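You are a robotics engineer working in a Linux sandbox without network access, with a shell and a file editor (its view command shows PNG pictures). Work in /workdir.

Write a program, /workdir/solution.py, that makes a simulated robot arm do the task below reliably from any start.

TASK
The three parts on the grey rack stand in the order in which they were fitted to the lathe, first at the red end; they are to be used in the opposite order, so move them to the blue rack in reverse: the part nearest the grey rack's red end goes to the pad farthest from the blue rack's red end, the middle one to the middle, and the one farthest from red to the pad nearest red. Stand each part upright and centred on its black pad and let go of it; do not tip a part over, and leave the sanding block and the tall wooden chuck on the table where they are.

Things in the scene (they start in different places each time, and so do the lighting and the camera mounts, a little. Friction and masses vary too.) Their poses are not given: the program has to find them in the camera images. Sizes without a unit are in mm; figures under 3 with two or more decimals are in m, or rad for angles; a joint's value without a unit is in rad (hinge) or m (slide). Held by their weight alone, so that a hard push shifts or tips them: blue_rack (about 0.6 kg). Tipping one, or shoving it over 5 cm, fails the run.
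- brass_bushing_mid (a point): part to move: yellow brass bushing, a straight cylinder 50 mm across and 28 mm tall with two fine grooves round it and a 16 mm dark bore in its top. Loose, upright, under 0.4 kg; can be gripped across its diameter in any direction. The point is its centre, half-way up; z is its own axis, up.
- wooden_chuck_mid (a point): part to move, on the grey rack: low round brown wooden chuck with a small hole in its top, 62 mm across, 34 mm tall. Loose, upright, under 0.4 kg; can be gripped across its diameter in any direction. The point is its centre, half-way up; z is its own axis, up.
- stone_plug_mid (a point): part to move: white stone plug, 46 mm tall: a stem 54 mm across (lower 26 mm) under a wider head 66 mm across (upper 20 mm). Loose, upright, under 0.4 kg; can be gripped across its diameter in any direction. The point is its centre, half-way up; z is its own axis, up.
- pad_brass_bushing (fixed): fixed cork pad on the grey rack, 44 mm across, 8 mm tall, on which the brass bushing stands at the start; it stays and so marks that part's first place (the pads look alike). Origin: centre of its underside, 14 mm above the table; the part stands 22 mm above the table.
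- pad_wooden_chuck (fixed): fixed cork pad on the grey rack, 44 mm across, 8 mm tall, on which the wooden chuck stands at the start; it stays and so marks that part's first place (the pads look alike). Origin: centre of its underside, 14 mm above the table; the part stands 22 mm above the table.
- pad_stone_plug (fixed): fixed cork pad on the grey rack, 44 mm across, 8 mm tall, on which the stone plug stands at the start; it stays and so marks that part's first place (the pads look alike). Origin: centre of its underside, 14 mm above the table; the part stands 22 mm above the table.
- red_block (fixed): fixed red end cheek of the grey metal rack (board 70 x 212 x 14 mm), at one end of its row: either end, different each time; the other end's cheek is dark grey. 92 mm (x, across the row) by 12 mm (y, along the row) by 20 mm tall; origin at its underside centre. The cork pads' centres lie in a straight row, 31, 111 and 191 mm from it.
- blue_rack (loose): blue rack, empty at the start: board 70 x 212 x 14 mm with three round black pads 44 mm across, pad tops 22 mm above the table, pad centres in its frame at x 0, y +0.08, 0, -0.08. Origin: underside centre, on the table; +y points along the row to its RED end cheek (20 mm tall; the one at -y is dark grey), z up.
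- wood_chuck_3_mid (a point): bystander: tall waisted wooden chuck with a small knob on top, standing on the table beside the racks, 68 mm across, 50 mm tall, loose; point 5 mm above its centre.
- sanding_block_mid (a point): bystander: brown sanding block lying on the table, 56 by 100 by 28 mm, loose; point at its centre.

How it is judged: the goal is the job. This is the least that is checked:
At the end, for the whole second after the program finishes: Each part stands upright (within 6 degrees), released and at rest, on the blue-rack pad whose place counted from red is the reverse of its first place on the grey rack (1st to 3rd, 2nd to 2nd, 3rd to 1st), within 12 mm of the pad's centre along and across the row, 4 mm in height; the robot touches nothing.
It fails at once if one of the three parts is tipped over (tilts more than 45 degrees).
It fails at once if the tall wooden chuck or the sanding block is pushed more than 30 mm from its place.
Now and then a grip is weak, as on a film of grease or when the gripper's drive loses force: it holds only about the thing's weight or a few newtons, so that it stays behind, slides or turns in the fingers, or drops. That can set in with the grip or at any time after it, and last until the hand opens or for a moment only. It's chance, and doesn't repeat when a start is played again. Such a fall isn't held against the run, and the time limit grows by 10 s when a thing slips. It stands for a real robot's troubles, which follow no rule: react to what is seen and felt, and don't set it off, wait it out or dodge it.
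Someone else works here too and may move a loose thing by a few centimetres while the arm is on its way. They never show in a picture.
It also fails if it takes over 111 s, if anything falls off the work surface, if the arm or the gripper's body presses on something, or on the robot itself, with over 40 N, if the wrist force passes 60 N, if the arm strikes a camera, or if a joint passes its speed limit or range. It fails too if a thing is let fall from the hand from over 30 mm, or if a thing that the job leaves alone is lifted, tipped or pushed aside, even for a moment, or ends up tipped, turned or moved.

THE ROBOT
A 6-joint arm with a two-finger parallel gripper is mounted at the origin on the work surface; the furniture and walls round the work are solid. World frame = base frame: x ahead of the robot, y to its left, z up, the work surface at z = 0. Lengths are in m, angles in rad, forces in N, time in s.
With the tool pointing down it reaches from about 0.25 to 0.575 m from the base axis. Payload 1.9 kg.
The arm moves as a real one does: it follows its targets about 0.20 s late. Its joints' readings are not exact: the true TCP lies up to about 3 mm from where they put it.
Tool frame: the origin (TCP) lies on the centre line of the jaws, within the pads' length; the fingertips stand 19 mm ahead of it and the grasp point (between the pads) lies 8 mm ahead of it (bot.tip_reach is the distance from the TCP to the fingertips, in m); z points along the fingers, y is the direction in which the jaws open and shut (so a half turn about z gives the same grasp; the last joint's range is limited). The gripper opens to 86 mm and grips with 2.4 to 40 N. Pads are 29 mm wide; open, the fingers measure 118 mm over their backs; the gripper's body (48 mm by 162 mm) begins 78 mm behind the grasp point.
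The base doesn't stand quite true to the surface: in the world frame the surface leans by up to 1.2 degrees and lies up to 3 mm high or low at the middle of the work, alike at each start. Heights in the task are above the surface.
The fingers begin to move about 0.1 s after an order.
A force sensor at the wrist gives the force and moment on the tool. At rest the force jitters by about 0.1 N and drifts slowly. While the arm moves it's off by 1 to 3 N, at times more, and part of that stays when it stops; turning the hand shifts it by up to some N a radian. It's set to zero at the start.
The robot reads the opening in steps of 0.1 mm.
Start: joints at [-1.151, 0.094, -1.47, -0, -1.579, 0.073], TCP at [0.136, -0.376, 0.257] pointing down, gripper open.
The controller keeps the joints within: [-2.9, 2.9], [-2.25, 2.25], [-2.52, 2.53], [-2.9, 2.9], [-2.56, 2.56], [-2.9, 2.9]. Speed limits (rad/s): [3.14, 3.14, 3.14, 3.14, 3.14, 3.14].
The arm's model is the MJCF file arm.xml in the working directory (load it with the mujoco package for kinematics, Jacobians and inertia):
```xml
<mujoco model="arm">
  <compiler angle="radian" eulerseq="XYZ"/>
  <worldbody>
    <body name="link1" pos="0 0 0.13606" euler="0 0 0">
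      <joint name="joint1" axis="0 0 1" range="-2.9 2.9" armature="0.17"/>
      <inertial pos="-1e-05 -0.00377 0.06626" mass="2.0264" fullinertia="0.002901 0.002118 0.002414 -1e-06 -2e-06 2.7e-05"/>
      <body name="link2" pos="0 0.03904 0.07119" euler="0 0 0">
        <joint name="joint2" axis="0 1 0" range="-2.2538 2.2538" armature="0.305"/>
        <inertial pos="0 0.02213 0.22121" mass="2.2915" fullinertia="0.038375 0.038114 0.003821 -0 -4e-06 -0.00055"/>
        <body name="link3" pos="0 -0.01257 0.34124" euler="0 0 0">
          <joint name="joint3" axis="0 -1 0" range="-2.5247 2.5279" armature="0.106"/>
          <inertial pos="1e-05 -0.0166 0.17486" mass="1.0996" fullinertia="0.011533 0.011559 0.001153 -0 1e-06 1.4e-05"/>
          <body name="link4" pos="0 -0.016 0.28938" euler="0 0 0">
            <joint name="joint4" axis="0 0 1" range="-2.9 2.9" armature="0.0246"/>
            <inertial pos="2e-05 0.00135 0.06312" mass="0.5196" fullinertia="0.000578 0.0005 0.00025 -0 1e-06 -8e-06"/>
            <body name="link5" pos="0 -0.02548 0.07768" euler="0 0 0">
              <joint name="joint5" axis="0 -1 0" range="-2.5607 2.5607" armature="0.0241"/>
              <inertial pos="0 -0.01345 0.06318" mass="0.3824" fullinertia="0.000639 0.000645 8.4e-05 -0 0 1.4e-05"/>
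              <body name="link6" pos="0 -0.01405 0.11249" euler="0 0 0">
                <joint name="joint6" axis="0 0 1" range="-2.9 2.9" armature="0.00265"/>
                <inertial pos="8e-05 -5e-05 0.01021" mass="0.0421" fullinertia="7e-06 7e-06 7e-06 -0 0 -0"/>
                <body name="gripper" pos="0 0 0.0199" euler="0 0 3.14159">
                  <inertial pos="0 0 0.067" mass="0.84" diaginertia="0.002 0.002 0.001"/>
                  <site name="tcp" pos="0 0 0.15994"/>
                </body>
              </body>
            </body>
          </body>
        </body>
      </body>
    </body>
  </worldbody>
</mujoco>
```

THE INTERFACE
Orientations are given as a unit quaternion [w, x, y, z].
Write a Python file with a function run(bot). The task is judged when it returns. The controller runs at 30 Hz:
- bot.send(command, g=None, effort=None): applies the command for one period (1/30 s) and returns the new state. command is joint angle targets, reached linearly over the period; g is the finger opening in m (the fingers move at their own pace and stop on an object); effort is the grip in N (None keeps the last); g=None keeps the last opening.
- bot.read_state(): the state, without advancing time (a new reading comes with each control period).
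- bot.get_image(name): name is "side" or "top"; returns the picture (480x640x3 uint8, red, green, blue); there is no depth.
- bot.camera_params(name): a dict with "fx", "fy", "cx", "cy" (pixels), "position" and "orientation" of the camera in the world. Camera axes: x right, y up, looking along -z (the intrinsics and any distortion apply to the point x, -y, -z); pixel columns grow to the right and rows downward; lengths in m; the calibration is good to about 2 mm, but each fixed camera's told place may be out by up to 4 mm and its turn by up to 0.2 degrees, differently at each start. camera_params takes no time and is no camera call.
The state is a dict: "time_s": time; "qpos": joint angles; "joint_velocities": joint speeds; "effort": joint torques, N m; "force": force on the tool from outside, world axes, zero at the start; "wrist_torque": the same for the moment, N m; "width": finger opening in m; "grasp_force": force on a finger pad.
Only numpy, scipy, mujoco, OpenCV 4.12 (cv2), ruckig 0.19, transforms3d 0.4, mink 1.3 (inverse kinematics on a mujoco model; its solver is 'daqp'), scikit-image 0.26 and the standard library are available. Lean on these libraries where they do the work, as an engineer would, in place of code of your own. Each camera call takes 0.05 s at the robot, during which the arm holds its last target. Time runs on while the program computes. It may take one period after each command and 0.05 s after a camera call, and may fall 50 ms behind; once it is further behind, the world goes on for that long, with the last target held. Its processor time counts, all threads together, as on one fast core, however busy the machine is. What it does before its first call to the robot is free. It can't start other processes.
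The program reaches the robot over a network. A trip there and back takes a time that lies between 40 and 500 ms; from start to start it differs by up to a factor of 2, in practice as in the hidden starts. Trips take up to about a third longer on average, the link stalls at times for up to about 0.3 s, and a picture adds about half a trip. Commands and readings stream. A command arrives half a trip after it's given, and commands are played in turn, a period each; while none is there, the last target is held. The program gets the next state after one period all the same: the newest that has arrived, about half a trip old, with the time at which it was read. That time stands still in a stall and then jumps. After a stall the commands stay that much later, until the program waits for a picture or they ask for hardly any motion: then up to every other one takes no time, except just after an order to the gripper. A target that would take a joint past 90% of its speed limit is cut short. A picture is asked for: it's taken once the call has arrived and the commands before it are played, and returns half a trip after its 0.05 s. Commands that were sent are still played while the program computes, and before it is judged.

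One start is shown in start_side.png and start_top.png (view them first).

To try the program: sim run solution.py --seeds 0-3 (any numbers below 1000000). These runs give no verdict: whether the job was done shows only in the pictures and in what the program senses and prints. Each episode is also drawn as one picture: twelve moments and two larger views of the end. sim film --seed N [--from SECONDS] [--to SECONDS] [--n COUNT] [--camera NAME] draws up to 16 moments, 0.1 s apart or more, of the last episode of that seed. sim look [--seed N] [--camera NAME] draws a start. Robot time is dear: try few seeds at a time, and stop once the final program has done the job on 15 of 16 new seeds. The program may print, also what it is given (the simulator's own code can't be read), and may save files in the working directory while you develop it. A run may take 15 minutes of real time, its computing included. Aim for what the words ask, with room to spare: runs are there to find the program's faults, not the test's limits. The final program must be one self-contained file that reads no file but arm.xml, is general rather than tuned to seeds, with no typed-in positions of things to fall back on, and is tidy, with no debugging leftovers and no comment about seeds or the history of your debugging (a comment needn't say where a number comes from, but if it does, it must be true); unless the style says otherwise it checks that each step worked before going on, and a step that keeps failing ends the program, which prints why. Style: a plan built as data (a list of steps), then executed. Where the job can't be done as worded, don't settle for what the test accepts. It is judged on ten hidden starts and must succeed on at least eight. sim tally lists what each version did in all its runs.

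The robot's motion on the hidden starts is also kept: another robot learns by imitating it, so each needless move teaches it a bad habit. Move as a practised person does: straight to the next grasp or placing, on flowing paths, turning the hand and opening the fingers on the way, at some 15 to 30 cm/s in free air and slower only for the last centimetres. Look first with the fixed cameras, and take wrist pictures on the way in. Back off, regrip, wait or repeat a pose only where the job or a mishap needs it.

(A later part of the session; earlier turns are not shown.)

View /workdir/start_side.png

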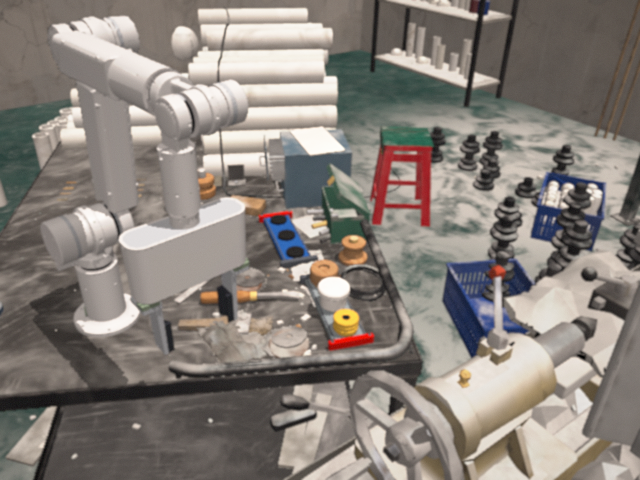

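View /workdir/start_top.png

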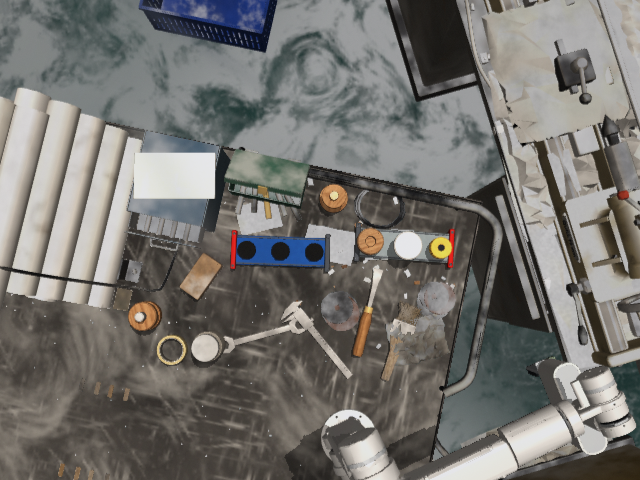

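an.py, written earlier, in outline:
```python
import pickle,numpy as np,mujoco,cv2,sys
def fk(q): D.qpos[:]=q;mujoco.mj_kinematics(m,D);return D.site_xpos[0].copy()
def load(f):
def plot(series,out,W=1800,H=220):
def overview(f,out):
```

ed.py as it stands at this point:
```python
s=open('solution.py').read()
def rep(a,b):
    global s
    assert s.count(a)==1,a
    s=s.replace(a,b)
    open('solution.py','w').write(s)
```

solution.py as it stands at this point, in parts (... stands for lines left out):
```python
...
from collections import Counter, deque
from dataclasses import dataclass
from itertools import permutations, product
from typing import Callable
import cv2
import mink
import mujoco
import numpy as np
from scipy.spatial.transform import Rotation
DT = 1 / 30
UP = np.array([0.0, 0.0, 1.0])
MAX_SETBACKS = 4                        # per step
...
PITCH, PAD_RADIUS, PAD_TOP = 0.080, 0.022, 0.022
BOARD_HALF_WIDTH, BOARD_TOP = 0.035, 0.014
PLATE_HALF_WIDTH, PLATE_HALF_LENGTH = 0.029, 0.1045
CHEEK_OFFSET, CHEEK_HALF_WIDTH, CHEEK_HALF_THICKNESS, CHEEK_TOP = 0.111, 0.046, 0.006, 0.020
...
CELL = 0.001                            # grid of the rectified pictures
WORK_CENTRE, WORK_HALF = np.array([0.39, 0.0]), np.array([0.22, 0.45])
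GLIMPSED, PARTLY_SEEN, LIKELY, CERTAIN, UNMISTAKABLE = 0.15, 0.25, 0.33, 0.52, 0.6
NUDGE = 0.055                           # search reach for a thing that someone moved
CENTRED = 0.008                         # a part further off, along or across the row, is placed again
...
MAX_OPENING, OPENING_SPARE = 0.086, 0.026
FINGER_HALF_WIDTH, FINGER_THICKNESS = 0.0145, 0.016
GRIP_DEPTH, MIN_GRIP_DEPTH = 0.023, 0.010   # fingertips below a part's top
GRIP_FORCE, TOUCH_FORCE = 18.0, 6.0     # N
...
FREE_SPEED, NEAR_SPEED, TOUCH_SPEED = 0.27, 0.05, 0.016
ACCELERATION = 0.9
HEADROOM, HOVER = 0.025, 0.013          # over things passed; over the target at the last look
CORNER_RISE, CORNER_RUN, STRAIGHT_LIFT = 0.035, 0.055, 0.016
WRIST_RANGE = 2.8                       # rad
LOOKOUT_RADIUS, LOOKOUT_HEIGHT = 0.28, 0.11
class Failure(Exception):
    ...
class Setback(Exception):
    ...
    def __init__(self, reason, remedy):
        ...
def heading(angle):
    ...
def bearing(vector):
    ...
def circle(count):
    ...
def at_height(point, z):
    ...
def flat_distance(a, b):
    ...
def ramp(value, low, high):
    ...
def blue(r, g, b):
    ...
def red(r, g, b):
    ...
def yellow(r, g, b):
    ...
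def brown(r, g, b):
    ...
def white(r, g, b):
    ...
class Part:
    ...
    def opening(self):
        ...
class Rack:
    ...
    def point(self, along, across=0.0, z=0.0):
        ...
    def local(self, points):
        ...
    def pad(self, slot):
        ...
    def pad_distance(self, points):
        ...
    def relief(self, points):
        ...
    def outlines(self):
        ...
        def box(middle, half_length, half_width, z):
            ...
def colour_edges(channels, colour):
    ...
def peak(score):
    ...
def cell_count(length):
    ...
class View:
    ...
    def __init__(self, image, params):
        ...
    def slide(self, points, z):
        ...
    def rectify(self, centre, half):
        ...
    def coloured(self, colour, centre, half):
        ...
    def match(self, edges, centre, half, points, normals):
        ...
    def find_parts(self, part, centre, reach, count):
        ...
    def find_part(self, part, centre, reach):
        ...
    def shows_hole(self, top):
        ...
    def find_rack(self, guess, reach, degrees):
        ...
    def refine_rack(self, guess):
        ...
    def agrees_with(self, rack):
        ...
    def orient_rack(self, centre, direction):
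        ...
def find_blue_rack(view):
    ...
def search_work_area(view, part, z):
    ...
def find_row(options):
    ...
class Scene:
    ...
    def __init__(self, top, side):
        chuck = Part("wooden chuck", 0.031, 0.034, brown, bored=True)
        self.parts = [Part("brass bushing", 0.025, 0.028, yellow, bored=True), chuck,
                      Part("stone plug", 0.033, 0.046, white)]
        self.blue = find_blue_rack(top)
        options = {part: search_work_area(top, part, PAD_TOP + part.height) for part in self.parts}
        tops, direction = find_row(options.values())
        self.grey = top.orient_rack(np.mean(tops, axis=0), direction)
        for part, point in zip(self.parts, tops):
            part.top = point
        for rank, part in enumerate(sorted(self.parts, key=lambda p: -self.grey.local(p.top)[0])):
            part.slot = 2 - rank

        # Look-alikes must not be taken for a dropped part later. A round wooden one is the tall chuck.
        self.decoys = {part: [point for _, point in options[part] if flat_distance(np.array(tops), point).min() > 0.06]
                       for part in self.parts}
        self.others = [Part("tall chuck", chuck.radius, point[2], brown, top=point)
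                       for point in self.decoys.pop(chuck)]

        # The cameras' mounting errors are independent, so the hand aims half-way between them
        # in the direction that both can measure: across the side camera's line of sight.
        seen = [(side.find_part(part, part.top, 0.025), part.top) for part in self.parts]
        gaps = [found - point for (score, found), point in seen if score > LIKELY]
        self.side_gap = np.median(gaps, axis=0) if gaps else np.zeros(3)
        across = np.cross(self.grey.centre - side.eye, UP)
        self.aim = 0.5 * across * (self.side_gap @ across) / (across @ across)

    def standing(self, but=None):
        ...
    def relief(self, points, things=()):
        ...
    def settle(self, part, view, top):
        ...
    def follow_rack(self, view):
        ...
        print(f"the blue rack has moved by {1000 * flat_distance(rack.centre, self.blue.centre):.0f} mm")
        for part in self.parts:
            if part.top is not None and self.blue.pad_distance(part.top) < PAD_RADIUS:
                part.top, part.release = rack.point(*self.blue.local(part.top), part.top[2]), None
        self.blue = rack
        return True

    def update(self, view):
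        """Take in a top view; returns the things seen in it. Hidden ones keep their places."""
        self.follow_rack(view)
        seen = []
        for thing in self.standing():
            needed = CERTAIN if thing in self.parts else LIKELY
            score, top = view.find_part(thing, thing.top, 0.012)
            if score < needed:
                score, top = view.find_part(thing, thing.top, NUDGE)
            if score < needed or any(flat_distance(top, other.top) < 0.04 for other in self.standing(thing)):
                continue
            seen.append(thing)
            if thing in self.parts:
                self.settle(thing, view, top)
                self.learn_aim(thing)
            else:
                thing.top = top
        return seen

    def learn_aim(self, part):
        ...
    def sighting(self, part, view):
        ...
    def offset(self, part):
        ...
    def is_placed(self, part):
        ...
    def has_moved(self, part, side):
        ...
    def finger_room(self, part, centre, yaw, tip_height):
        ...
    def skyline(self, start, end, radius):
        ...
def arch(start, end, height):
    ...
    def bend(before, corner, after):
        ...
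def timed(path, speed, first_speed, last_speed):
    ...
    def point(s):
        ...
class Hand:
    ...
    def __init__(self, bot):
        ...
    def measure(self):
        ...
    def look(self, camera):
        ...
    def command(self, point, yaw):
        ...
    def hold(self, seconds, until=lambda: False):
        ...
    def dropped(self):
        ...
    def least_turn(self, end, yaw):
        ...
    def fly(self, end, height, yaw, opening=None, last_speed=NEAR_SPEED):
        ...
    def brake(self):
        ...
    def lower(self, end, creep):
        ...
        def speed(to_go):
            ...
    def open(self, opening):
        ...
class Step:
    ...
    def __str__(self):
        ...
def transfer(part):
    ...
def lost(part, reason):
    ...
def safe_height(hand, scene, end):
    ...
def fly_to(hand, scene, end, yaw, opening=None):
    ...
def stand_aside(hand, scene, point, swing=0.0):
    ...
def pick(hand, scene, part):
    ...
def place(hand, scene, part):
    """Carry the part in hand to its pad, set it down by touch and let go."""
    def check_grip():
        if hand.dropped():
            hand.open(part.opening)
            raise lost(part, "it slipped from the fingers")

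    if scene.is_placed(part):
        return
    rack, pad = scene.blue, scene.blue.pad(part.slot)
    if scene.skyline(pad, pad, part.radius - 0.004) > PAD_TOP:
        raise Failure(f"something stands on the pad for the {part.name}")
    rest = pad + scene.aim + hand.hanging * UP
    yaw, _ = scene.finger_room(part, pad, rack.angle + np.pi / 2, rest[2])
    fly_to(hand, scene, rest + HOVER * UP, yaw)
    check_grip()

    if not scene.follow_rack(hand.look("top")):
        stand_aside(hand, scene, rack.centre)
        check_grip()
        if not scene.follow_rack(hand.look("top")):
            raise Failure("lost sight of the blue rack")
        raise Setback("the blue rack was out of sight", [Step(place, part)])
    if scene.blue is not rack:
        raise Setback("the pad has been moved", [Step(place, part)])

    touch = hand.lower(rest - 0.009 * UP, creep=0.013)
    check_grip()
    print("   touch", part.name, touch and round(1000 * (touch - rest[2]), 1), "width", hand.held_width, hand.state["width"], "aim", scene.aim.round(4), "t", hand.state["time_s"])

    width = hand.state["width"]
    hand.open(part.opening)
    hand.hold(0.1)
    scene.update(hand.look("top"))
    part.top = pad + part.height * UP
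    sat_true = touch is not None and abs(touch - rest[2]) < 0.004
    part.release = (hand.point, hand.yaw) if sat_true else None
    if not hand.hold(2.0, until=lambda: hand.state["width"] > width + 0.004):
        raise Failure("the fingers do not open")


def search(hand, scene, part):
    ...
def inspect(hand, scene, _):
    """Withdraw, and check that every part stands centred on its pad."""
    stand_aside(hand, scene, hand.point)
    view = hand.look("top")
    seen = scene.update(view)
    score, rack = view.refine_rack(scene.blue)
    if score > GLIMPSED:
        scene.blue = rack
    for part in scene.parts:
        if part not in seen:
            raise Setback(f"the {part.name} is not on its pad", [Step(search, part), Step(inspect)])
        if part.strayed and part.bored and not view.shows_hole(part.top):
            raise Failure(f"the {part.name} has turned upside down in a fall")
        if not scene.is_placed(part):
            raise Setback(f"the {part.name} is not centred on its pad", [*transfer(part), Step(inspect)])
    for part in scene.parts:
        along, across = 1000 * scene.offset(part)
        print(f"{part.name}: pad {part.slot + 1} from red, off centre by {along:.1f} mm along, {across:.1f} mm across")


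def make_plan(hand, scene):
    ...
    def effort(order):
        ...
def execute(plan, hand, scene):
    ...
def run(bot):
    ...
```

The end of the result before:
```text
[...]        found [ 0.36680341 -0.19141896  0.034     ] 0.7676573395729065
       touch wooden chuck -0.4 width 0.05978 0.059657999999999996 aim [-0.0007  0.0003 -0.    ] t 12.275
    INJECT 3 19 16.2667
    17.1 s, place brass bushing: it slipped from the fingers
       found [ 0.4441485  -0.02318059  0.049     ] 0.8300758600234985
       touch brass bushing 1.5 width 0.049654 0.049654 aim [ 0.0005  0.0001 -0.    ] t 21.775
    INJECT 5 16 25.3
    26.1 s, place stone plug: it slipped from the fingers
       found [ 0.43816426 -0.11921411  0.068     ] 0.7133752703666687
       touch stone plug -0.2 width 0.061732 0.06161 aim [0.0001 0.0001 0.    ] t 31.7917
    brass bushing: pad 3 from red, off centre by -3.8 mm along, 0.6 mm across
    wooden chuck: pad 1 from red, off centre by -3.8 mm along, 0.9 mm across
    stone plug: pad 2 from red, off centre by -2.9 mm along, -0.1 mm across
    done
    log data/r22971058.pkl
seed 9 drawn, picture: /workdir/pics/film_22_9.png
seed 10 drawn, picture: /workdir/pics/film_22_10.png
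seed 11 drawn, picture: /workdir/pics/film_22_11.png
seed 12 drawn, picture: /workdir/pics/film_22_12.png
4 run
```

```bash
cd /workdir; python - <<'E'
from an import *
ims=[]
for f,ids in (('data/r22659807.pkl',(0,-1)),('data/r22697282.pkl',(0,-1)),('data/r22971058.pkl',(0,-1))):
    L,I=pickle.load(open(f,'rb'))
    for i in ids: ims.append(cv2.resize(I[i][2][140:350,190:490,::-1],None,fx=3,fy=3,interpolation=cv2.INTER_CUBIC))
cv2.imwrite('m.png',np.vstack([np.hstack(ims[i:i+2]) for i in (0,2,4)]))
overview('data/r22971058.pkl','o.png')
E
```

View /workdir/m.png

View /workdir/o.png

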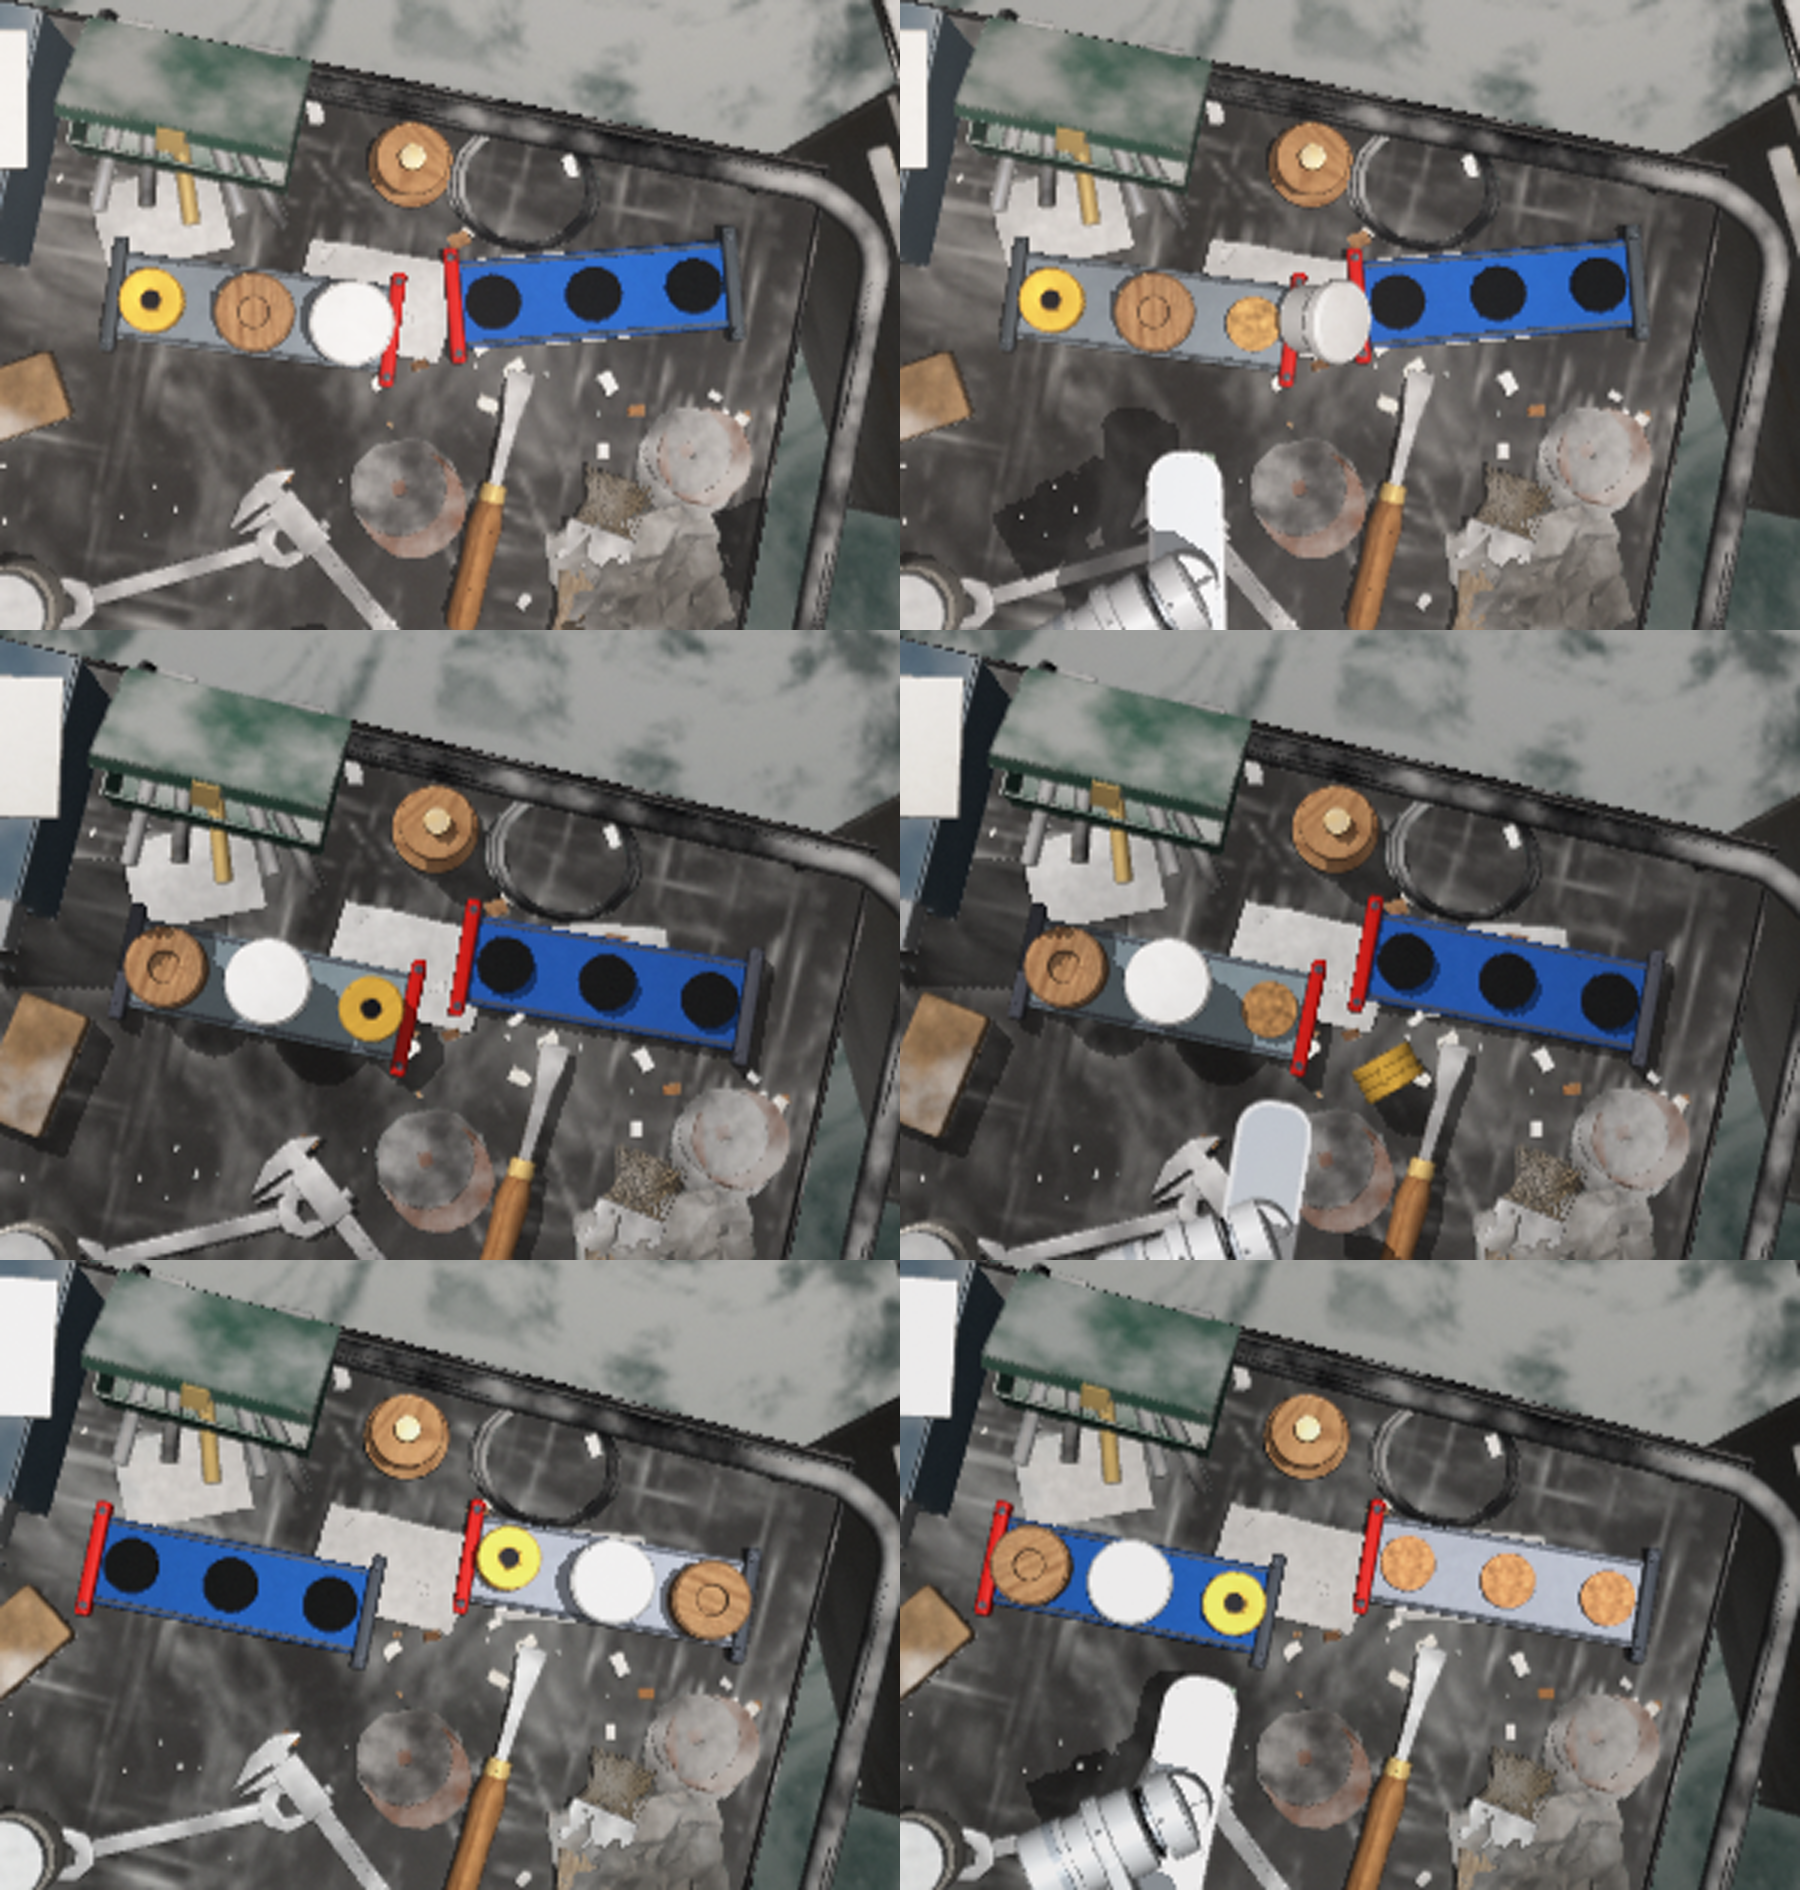

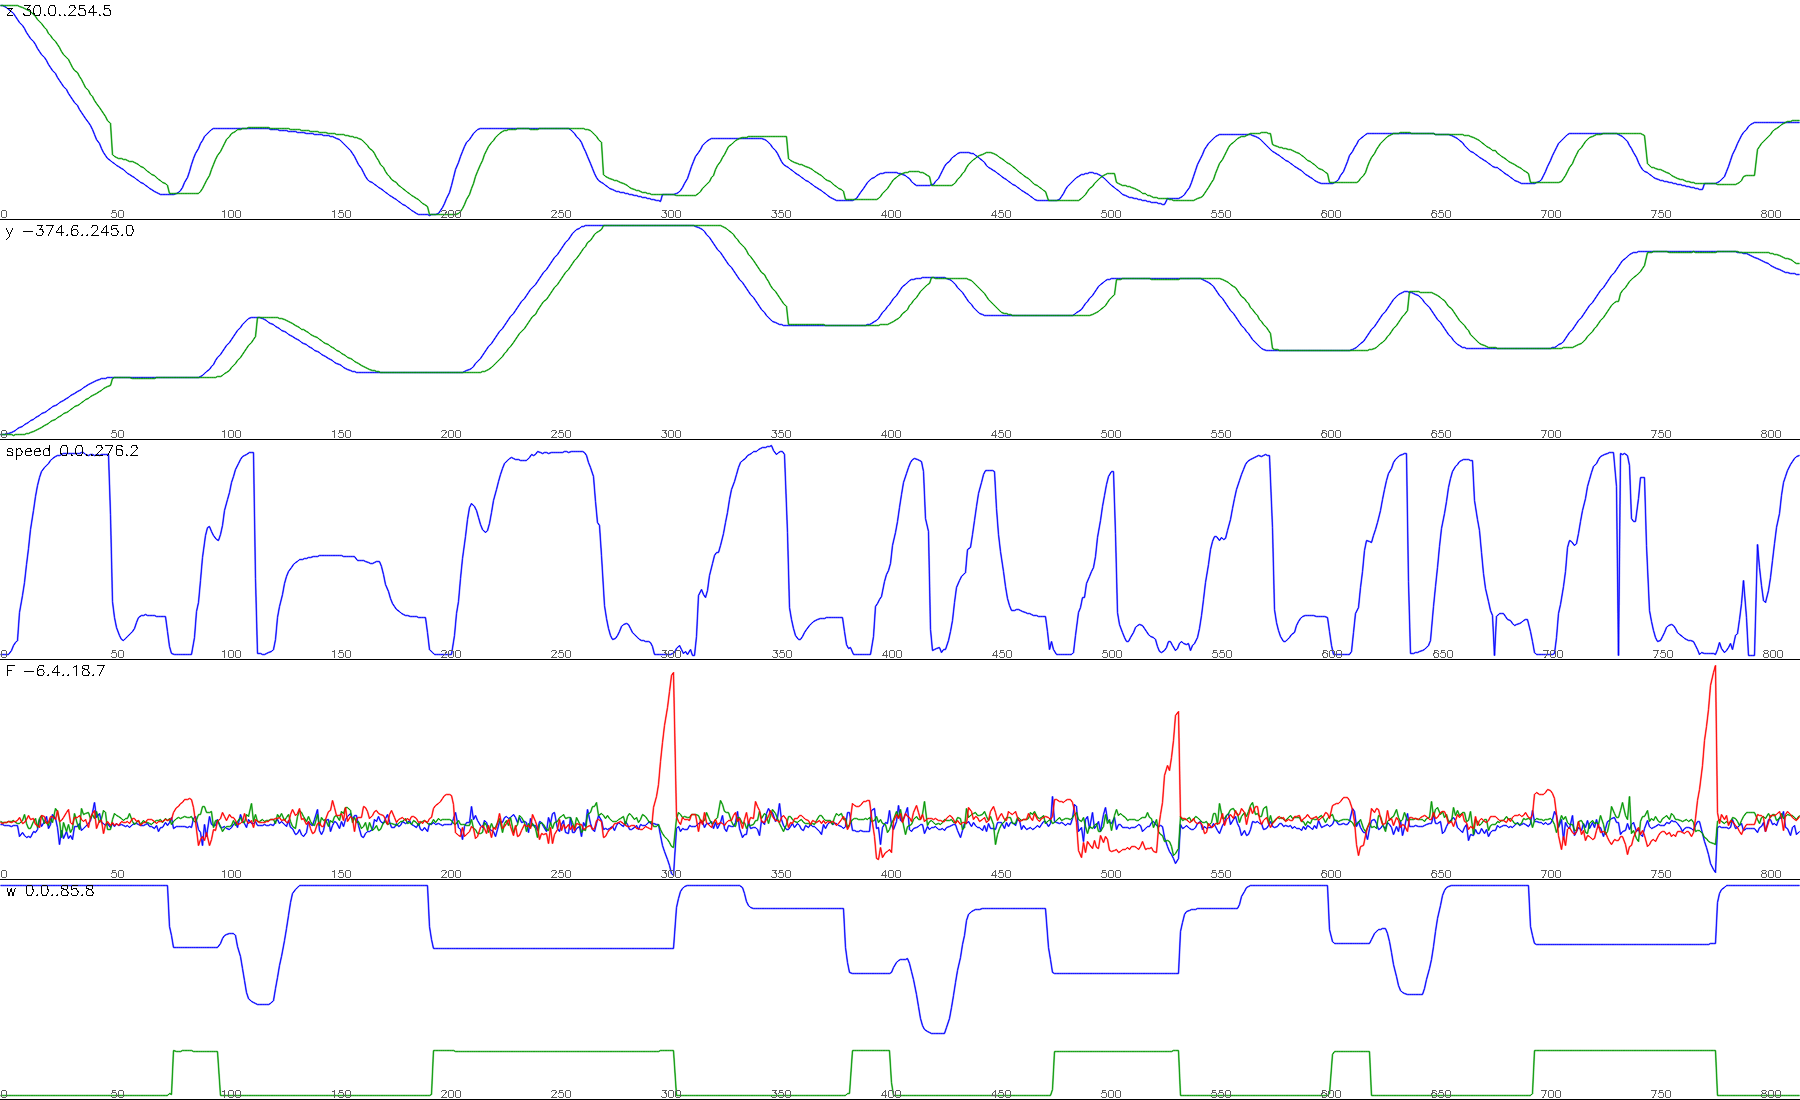

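```bash
cd /workdir; sed -i '/print("   /d' solution.py; python - <<'E'
from ed import *
rep('''    def update(self, view):
        """Take in a top view; returns the things seen in it. Hidden ones keep their places."""''','''    def update(self, view, in_the_clear=False):
        """Take in a top view; returns the things seen in it. Hidden ones keep their places."""''')
rep("needed = CERTAIN if thing in self.parts else LIKELY","needed = LIKELY if in_the_clear or thing in self.others else CERTAIN")
rep("    seen = scene.update(view)","    seen = scene.update(view, in_the_clear=True)")
rep('''    check_grip()

    width =''','''    check_grip()

    width =''')
rep('''        self.decoys = {part: [point for _, point in options[part] if flat_distance(np.array(tops), point).min() > 0.06]
                       for part in self.parts}''','''        self.decoys = {part: [point for _, point in found if flat_distance(np.array(tops), point).min() > 0.06]
                       for part, found in options.items()}''')
E
awk 'length>120' solution.py; sed -n '/^# -* steps/,$p' solution.py; sim run solution.py --seeds 100-105
```

```text
# ------------------------------------------------------------------ steps

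@dataclass(frozen=True)
class Step:
    action: Callable
    part: Part = None

    def __str__(self):
        return self.action.__name__ + (f" {self.part.name}" if self.part else "")


def transfer(part):
    return [Step(pick, part), Step(place, part)]


def lost(part, reason):
    part.top = part.release = None
    return Setback(reason, [Step(search, part), *transfer(part)])


def safe_height(hand, scene, end):
    """The fingertip height at which the hand and its load clear all on the way to end."""
    radius = hand.held_width / 2 + 0.005 if hand.held_width else MAX_OPENING / 2
    return scene.skyline(hand.point - scene.aim, end - scene.aim, radius) + hand.hanging + HEADROOM


def fly_to(hand, scene, end, yaw, opening=None):
    """Fly to end, arriving from above."""
    arc = min(0.016, flat_distance(hand.point, end) / 3)
    hand.fly(end, max(safe_height(hand, scene, end), end[2] + arc), yaw, opening)


def stand_aside(hand, scene, point, swing=0.0):
    """Draw the hand back towards the base, so that the top camera sees point."""
    end = LOOKOUT_RADIUS * heading(bearing(point) + swing) + LOOKOUT_HEIGHT * UP
    hand.fly(end, max(safe_height(hand, scene, end), LOOKOUT_HEIGHT), hand.yaw, last_speed=0)


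def pick(hand, scene, part):
    """Come down round a part and grip it."""
    if scene.is_placed(part):
        return
    rack = min(scene.grey, scene.blue, key=lambda r: r.pad_distance(part.top))
    yaw, tip_height = scene.finger_room(part, part.top, rack.angle + np.pi / 2, part.top[2] - GRIP_DEPTH)
    if part.top[2] - tip_height < MIN_GRIP_DEPTH:
        raise Failure(f"there is no room for the fingers round the {part.name}")
    grasp = at_height(part.top + scene.aim, tip_height)
    again = [Step(search, part), Step(pick, part)]

    fly_to(hand, scene, at_height(grasp, part.top[2] + HOVER), yaw, opening=part.opening)
    if not part.strayed and scene.has_moved(part, hand.look("side")):
        raise Setback("it has been moved", again)
    touch = hand.lower(grasp, creep=0)
    if touch is not None and part.top[2] - touch < MIN_GRIP_DEPTH:
        raise Setback("a finger came down on something", again)

    top, part.top = part.top, None
    for _ in range(2):
        hand.opening = 2 * part.radius - 0.025
        hand.hold(0.1)
        scene.update(hand.look("top"))
        firm = hand.hold(0.8, until=lambda: hand.state["grasp_force"] > 0.6 * GRIP_FORCE)
        in_jaws = abs(hand.state["width"] - 2 * part.radius) < 0.009
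        if firm and in_jaws:
            hand.held_width = hand.state["width"]
            hand.hanging = hand.point[2] - (top[2] - part.height)
            return
        hand.open(part.opening)
        hand.hold(1.0, until=lambda: hand.state["width"] > part.opening - 0.004)
        if not in_jaws:
            break
        print(f"the grip on the {part.name} is weak; gripping again")
    part.top = top
    raise Setback("no firm grip", again)


def place(hand, scene, part):
    """Carry the part in hand to its pad, set it down by touch and let go."""
    def check_grip():
        if hand.dropped():
            hand.open(part.opening)
            raise lost(part, "it slipped from the fingers")

    if scene.is_placed(part):
        return
    rack, pad = scene.blue, scene.blue.pad(part.slot)
    if scene.skyline(pad, pad, part.radius - 0.004) > PAD_TOP:
        raise Failure(f"something stands on the pad for the {part.name}")
    rest = pad + scene.aim + hand.hanging * UP
    yaw, _ = scene.finger_room(part, pad, rack.angle + np.pi / 2, rest[2])
    fly_to(hand, scene, rest + HOVER * UP, yaw)
    check_grip()

    if not scene.follow_rack(hand.look("top")):
        stand_aside(hand, scene, rack.centre)
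        check_grip()
        if not scene.follow_rack(hand.look("top")):
            raise Failure("lost sight of the blue rack")
        raise Setback("the blue rack was out of sight", [Step(place, part)])
    if scene.blue is not rack:
        raise Setback("the pad has been moved", [Step(place, part)])

    touch = hand.lower(rest - 0.009 * UP, creep=0.013)
    check_grip()

    width = hand.state["width"]
    hand.open(part.opening)
    hand.hold(0.1)
    scene.update(hand.look("top"))
    part.top = pad + part.height * UP
    sat_true = touch is not None and abs(touch - rest[2]) < 0.004
    part.release = (hand.point, hand.yaw) if sat_true else None
    if not hand.hold(2.0, until=lambda: hand.state["width"] > width + 0.004):
        raise Failure("the fingers do not open")


def search(hand, scene, part):
    """Find a part again, clearing the top camera's view if need be."""
    near, before = hand.point, None
    for swing in (None, None, 0.0, None, -0.7, None, 0.7, None):       # None: look from where it is
        if swing is not None:
            stand_aside(hand, scene, near, swing)
        view = hand.look("top")
        score, top = scene.sighting(part, view)
        # Seen twice in one place, it is at rest. A faint match may be a piece of the arm, unless that moved.
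        still = top is not None and before is not None and flat_distance(top, before) < 0.002
        if still and (score > CERTAIN or swing is not None):
            part.top, part.strayed = None, True
            scene.update(view)
            scene.settle(part, view, top)
            return
        before = top
    raise Failure(f"the {part.name} is nowhere to be seen upright")


def inspect(hand, scene, _):
    """Withdraw, and check that every part stands centred on its pad."""
    stand_aside(hand, scene, hand.point)
    view = hand.look("top")
    seen = scene.update(view, in_the_clear=True)
    score, rack = view.refine_rack(scene.blue)
    if score > GLIMPSED:
        scene.blue = rack
    for part in scene.parts:
        if part not in seen:
            raise Setback(f"the {part.name} is not on its pad", [Step(search, part), Step(inspect)])
        if part.strayed and part.bored and not view.shows_hole(part.top):
            raise Failure(f"the {part.name} has turned upside down in a fall")
        if not scene.is_placed(part):
            raise Setback(f"the {part.name} is not centred on its pad", [*transfer(part), Step(inspect)])
    for part in scene.parts:
        along, across = 1000 * scene.offset(part)
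        print(f"{part.name}: pad {part.slot + 1} from red, off centre by {along:.1f} mm along, {across:.1f} mm across")


def make_plan(hand, scene):
    """The steps of the job, in the order with the least travel and lifting over other parts."""
    def effort(order):
        tops, point, total = {part: part.top for part in order}, hand.point, 0.0
        for part in order:
            start, end = tops.pop(part), scene.blue.pad(part.slot) + part.height * UP
            way = np.linspace(start, end, 40)
            passed = [top[2] - PAD_TOP for top in tops.values() if flat_distance(way, top).min() < 0.06]
            total += flat_distance(point, start) + 10 * max(passed, default=0)
            tops[part] = point = end
        return total

    order = min(permutations(scene.parts), key=effort)
    return [step for part in order for step in transfer(part)] + [Step(inspect)]


def execute(plan, hand, scene):
    setbacks = Counter()
    while plan:
        step = plan.pop(0)
        try:
            step.action(hand, scene, step.part)
        except Setback as setback:
            setbacks[step] += 1
            if setbacks[step] > MAX_SETBACKS:
                raise Failure(f"'{step}' keeps failing: {setback}") from None
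            print(f"{hand.state['time_s']:.1f} s, {step}: {setback}")
            plan[:0] = setback.remedy


def run(bot):
    cv2.setNumThreads(1)
    hand = Hand(bot)
    try:
        scene = Scene(hand.look("top"), hand.look("side"))
        execute(make_plan(hand, scene), hand, scene)
        print("done")
    except Failure as failure:
        print(f"stopped: {failure}")
seed 100: ran (22.0 s, 0.3 s of it while the program computed)
  peaks (forces smoothed over 0.04 s; joint_speed as a share of its limit): {'wrist_N': 15.84, 'joint_speed': 0.43}
  printed:
    brass bushing: pad 3 from red, off centre by 2.5 mm along, 1.0 mm across
    wooden chuck: pad 1 from red, off centre by 3.1 mm along, 5.0 mm across
    stone plug: pad 2 from red, off centre by 2.9 mm along, -0.1 mm across
    done
seed 101: ran (21.63 s, 0.28 s of it while the program computed)
  peaks (forces smoothed over 0.04 s; joint_speed as a share of its limit): {'wrist_N': 15.5, 'joint_speed': 0.32}
  printed:
    brass bushing: pad 2 from red, off centre by -2.5 mm along, 0.1 mm across
    wooden chuck: pad 1 from red, off centre by -2.6 mm along, -1.3 mm across
    stone plug: pad 3 from red, off centre by -3.1 mm along, -1.6 mm across
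    done
seed 102: ran (21.53 s, 0.51 s of it while the program computed)
  peaks (forces smoothed over 0.04 s; joint_speed as a share of its limit): {'wrist_N': 15.76, 'joint_speed': 0.38}; upsets: ['blue_rack was moved 26 mm at 1.9 s']
  printed:
    the blue rack has moved by 26 mm
    brass bushing: pad 1 from red, off centre by 1.1 mm along, 1.4 mm across
    wooden chuck: pad 2 from red, off centre by 2.2 mm along, 0.8 mm across
    stone plug: pad 3 from red, off centre by 0.7 mm along, -3.4 mm across
    done
seed 103: ran (23.04 s, 0.49 s of it while the program computed)
  peaks (forces smoothed over 0.04 s; joint_speed as a share of its limit): {'wrist_N': 19.21, 'joint_speed': 0.27}; upsets: ['blue_rack was moved 18 mm at 5.0 s']
  printed:
    the blue rack has moved by 18 mm
    6.5 s, place brass bushing: the pad has been moved
    brass bushing: pad 1 from red, off centre by -2.1 mm along, 1.8 mm across
    wooden chuck: pad 3 from red, off centre by -2.6 mm along, 0.3 mm across
    stone plug: pad 2 from red, off centre by -1.8 mm along, 0.0 mm across
    done
seed 104: ran (21.33 s, 0.26 s of it while the program computed)
  peaks (forces smoothed over 0.04 s; joint_speed as a share of its limit): {'wrist_N': 16.68, 'joint_speed': 0.37}
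  printed:
    brass bushing: pad 2 from red, off centre by 2.7 mm along, 5.5 mm across
    wooden chuck: pad 1 from red, off centre by 2.2 mm along, -0.5 mm across
    stone plug: pad 3 from red, off centre by 3.3 mm along, 0.5 mm across
    done
seed 105: ran (27.16 s, 0.53 s of it while the program computed)
  peaks (forces smoothed over 0.04 s; joint_speed as a share of its limit): {'wrist_N': 14.74, 'joint_speed': 0.35}; upsets: ['blue_rack was moved 29 mm at 2.0 s']
  printed:
    the blue rack has moved by 29 mm
    11.1 s, place brass bushing: it slipped from the fingers
    brass bushing: pad 2 from red, off centre by 2.0 mm along, -0.5 mm across
    wooden chuck: pad 3 from red, off centre by 2.6 mm along, -1.0 mm across
    stone plug: pad 1 from red, off centre by 1.1 mm along, 1.6 mm across
    done
seed 100 drawn, picture: /workdir/pics/film_28_100.png
seed 101 drawn, picture: /workdir/pics/film_28_101.png
seed 102 drawn, picture: /workdir/pics/film_28_102.png
seed 103 drawn, picture: /workdir/pics/film_28_103.png
seed 104 drawn, picture: /workdir/pics/film_28_104.png
seed 105 drawn, picture: /workdir/pics/film_28_105.png
6 run
```

View /workdir/pics/film_28_105.png

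```bash
cd /workdir; sim run solution.py --seeds 106-115
```

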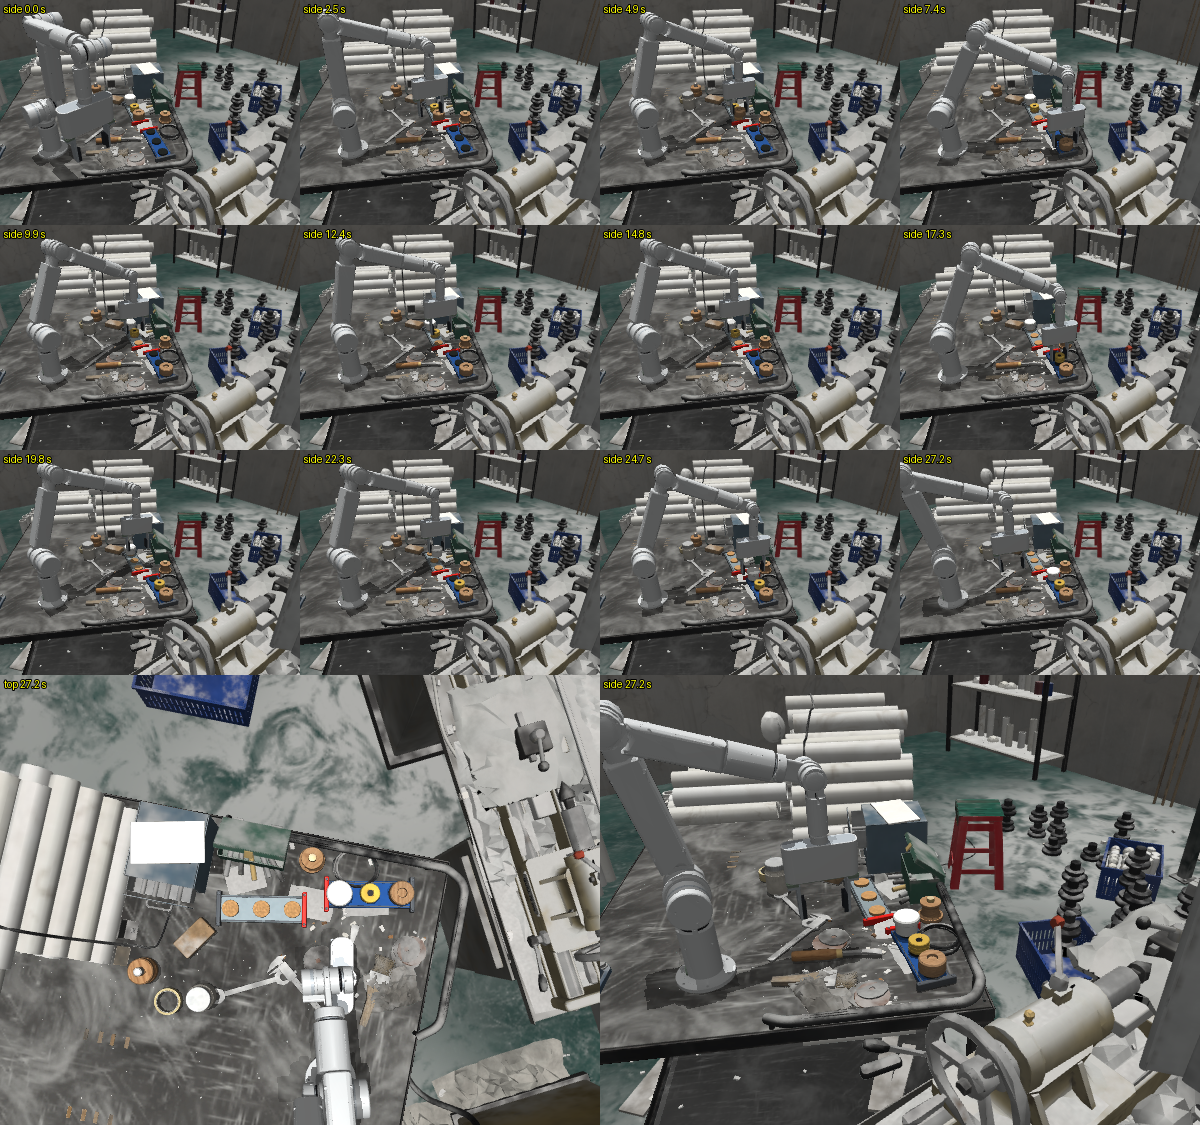

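```text
seed 106: ran (22.12 s, 0.29 s of it while the program computed)
  peaks (forces smoothed over 0.04 s; joint_speed as a share of its limit): {'wrist_N': 17.14, 'joint_speed': 0.34}
  printed:
    brass bushing: pad 3 from red, off centre by -3.4 mm along, -0.4 mm across
    wooden chuck: pad 1 from red, off centre by -3.5 mm along, 0.7 mm across
    stone plug: pad 2 from red, off centre by -2.1 mm along, 0.7 mm across
    done
seed 107: ran (22.88 s, 0.27 s of it while the program computed)
  peaks (forces smoothed over 0.04 s; joint_speed as a share of its limit): {'wrist_N': 19.29, 'joint_speed': 0.34}
  printed:
    brass bushing: pad 1 from red, off centre by 1.4 mm along, -0.4 mm across
    wooden chuck: pad 2 from red, off centre by 3.2 mm along, 3.9 mm across
    stone plug: pad 3 from red, off centre by 3.0 mm along, -0.1 mm across
    done
seed 108: ran (22.27 s, 0.51 s of it while the program computed)
  peaks (forces smoothed over 0.04 s; joint_speed as a share of its limit): {'wrist_N': 14.27, 'joint_speed': 0.36}; upsets: ['blue_rack was moved 27 mm at 1.8 s']
  printed:
    the blue rack has moved by 27 mm
    brass bushing: pad 1 from red, off centre by 1.0 mm along, -2.4 mm across
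    wooden chuck: pad 3 from red, off centre by 3.0 mm along, 1.3 mm across
    stone plug: pad 2 from red, off centre by 2.1 mm along, 2.7 mm across
    done
seed 109: ran (21.23 s, 0.28 s of it while the program computed)
  peaks (forces smoothed over 0.04 s; joint_speed as a share of its limit): {'wrist_N': 15.44, 'joint_speed': 0.33}
  printed:
    brass bushing: pad 3 from red, off centre by -2.7 mm along, 0.8 mm across
    wooden chuck: pad 1 from red, off centre by -2.8 mm along, 2.4 mm across
    stone plug: pad 2 from red, off centre by -2.8 mm along, 1.3 mm across
    done
seed 110: ran (21.98 s, 0.27 s of it while the program computed)
  peaks (forces smoothed over 0.04 s; joint_speed as a share of its limit): {'wrist_N': 19.78, 'joint_speed': 0.33}
  printed:
    brass bushing: pad 3 from red, off centre by -1.8 mm along, 1.3 mm across
    wooden chuck: pad 2 from red, off centre by -2.9 mm along, 1.0 mm across
    stone plug: pad 1 from red, off centre by -1.9 mm along, 3.6 mm across
    done
seed 111: ran (22.42 s, 0.25 s of it while the program computed)
  peaks (forces smoothed over 0.04 s; joint_speed as a share of its limit): {'wrist_N': 18.2, 'joint_speed': 0.33}
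  printed:
    brass bushing: pad 2 from red, off centre by 1.9 mm along, -1.4 mm across
    wooden chuck: pad 1 from red, off centre by 3.7 mm along, -0.5 mm across
    stone plug: pad 3 from red, off centre by 1.2 mm along, 2.1 mm across
    done
seed 112: ran (21.6 s, 0.27 s of it while the program computed)
  peaks (forces smoothed over 0.04 s; joint_speed as a share of its limit): {'wrist_N': 16.01, 'joint_speed': 0.38}
  printed:
    brass bushing: pad 2 from red, off centre by 1.7 mm along, -0.3 mm across
    wooden chuck: pad 1 from red, off centre by 1.4 mm along, -0.6 mm across
    stone plug: pad 3 from red, off centre by 2.4 mm along, 0.1 mm across
    done
seed 113: ran (21.39 s, 0.29 s of it while the program computed)
  peaks (forces smoothed over 0.04 s; joint_speed as a share of its limit): {'wrist_N': 16.62, 'joint_speed': 0.34}
  printed:
    brass bushing: pad 1 from red, off centre by 2.0 mm along, -0.2 mm across
    wooden chuck: pad 2 from red, off centre by 2.7 mm along, 0.1 mm across
    stone plug: pad 3 from red, off centre by 1.4 mm along, 0.6 mm across
    done
seed 114: ran (21.38 s, 0.25 s of it while the program computed)
  peaks (forces smoothed over 0.04 s; joint_speed as a share of its limit): {'wrist_N': 16.4, 'joint_speed': 0.32}
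  printed:
    brass bushing: pad 3 from red, off centre by -3.0 mm along, 0.8 mm across
    wooden chuck: pad 1 from red, off centre by -4.2 mm along, 3.7 mm across
    stone plug: pad 2 from red, off centre by -4.2 mm along, 0.7 mm across
    done
seed 115: ran (22.91 s, 0.29 s of it while the program computed)
  peaks (forces smoothed over 0.04 s; joint_speed as a share of its limit): {'wrist_N': 18.29, 'joint_speed': 0.31}
  printed:
    brass bushing: pad 2 from red, off centre by -2.3 mm along, 0.6 mm across
    wooden chuck: pad 1 from red, off centre by -2.1 mm along, -0.8 mm across
    stone plug: pad 3 from red, off centre by -2.1 mm along, 0.8 mm across
    done
seed 106 drawn, picture: /workdir/pics/film_38_106.png
seed 107 drawn, picture: /workdir/pics/film_38_107.png
seed 108 drawn, picture: /workdir/pics/film_38_108.png
seed 109 drawn, picture: /workdir/pics/film_38_109.png
seed 110 drawn, picture: /workdir/pics/film_38_110.png
seed 111 drawn, picture: /workdir/pics/film_38_111.png
seed 112 drawn, picture: /workdir/pics/film_38_112.png
seed 113 drawn, picture: /workdir/pics/film_38_113.png
seed 114 drawn, picture: /workdir/pics/film_38_114.png
seed 115 drawn, picture: /workdir/pics/film_38_115.png
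10 run
```

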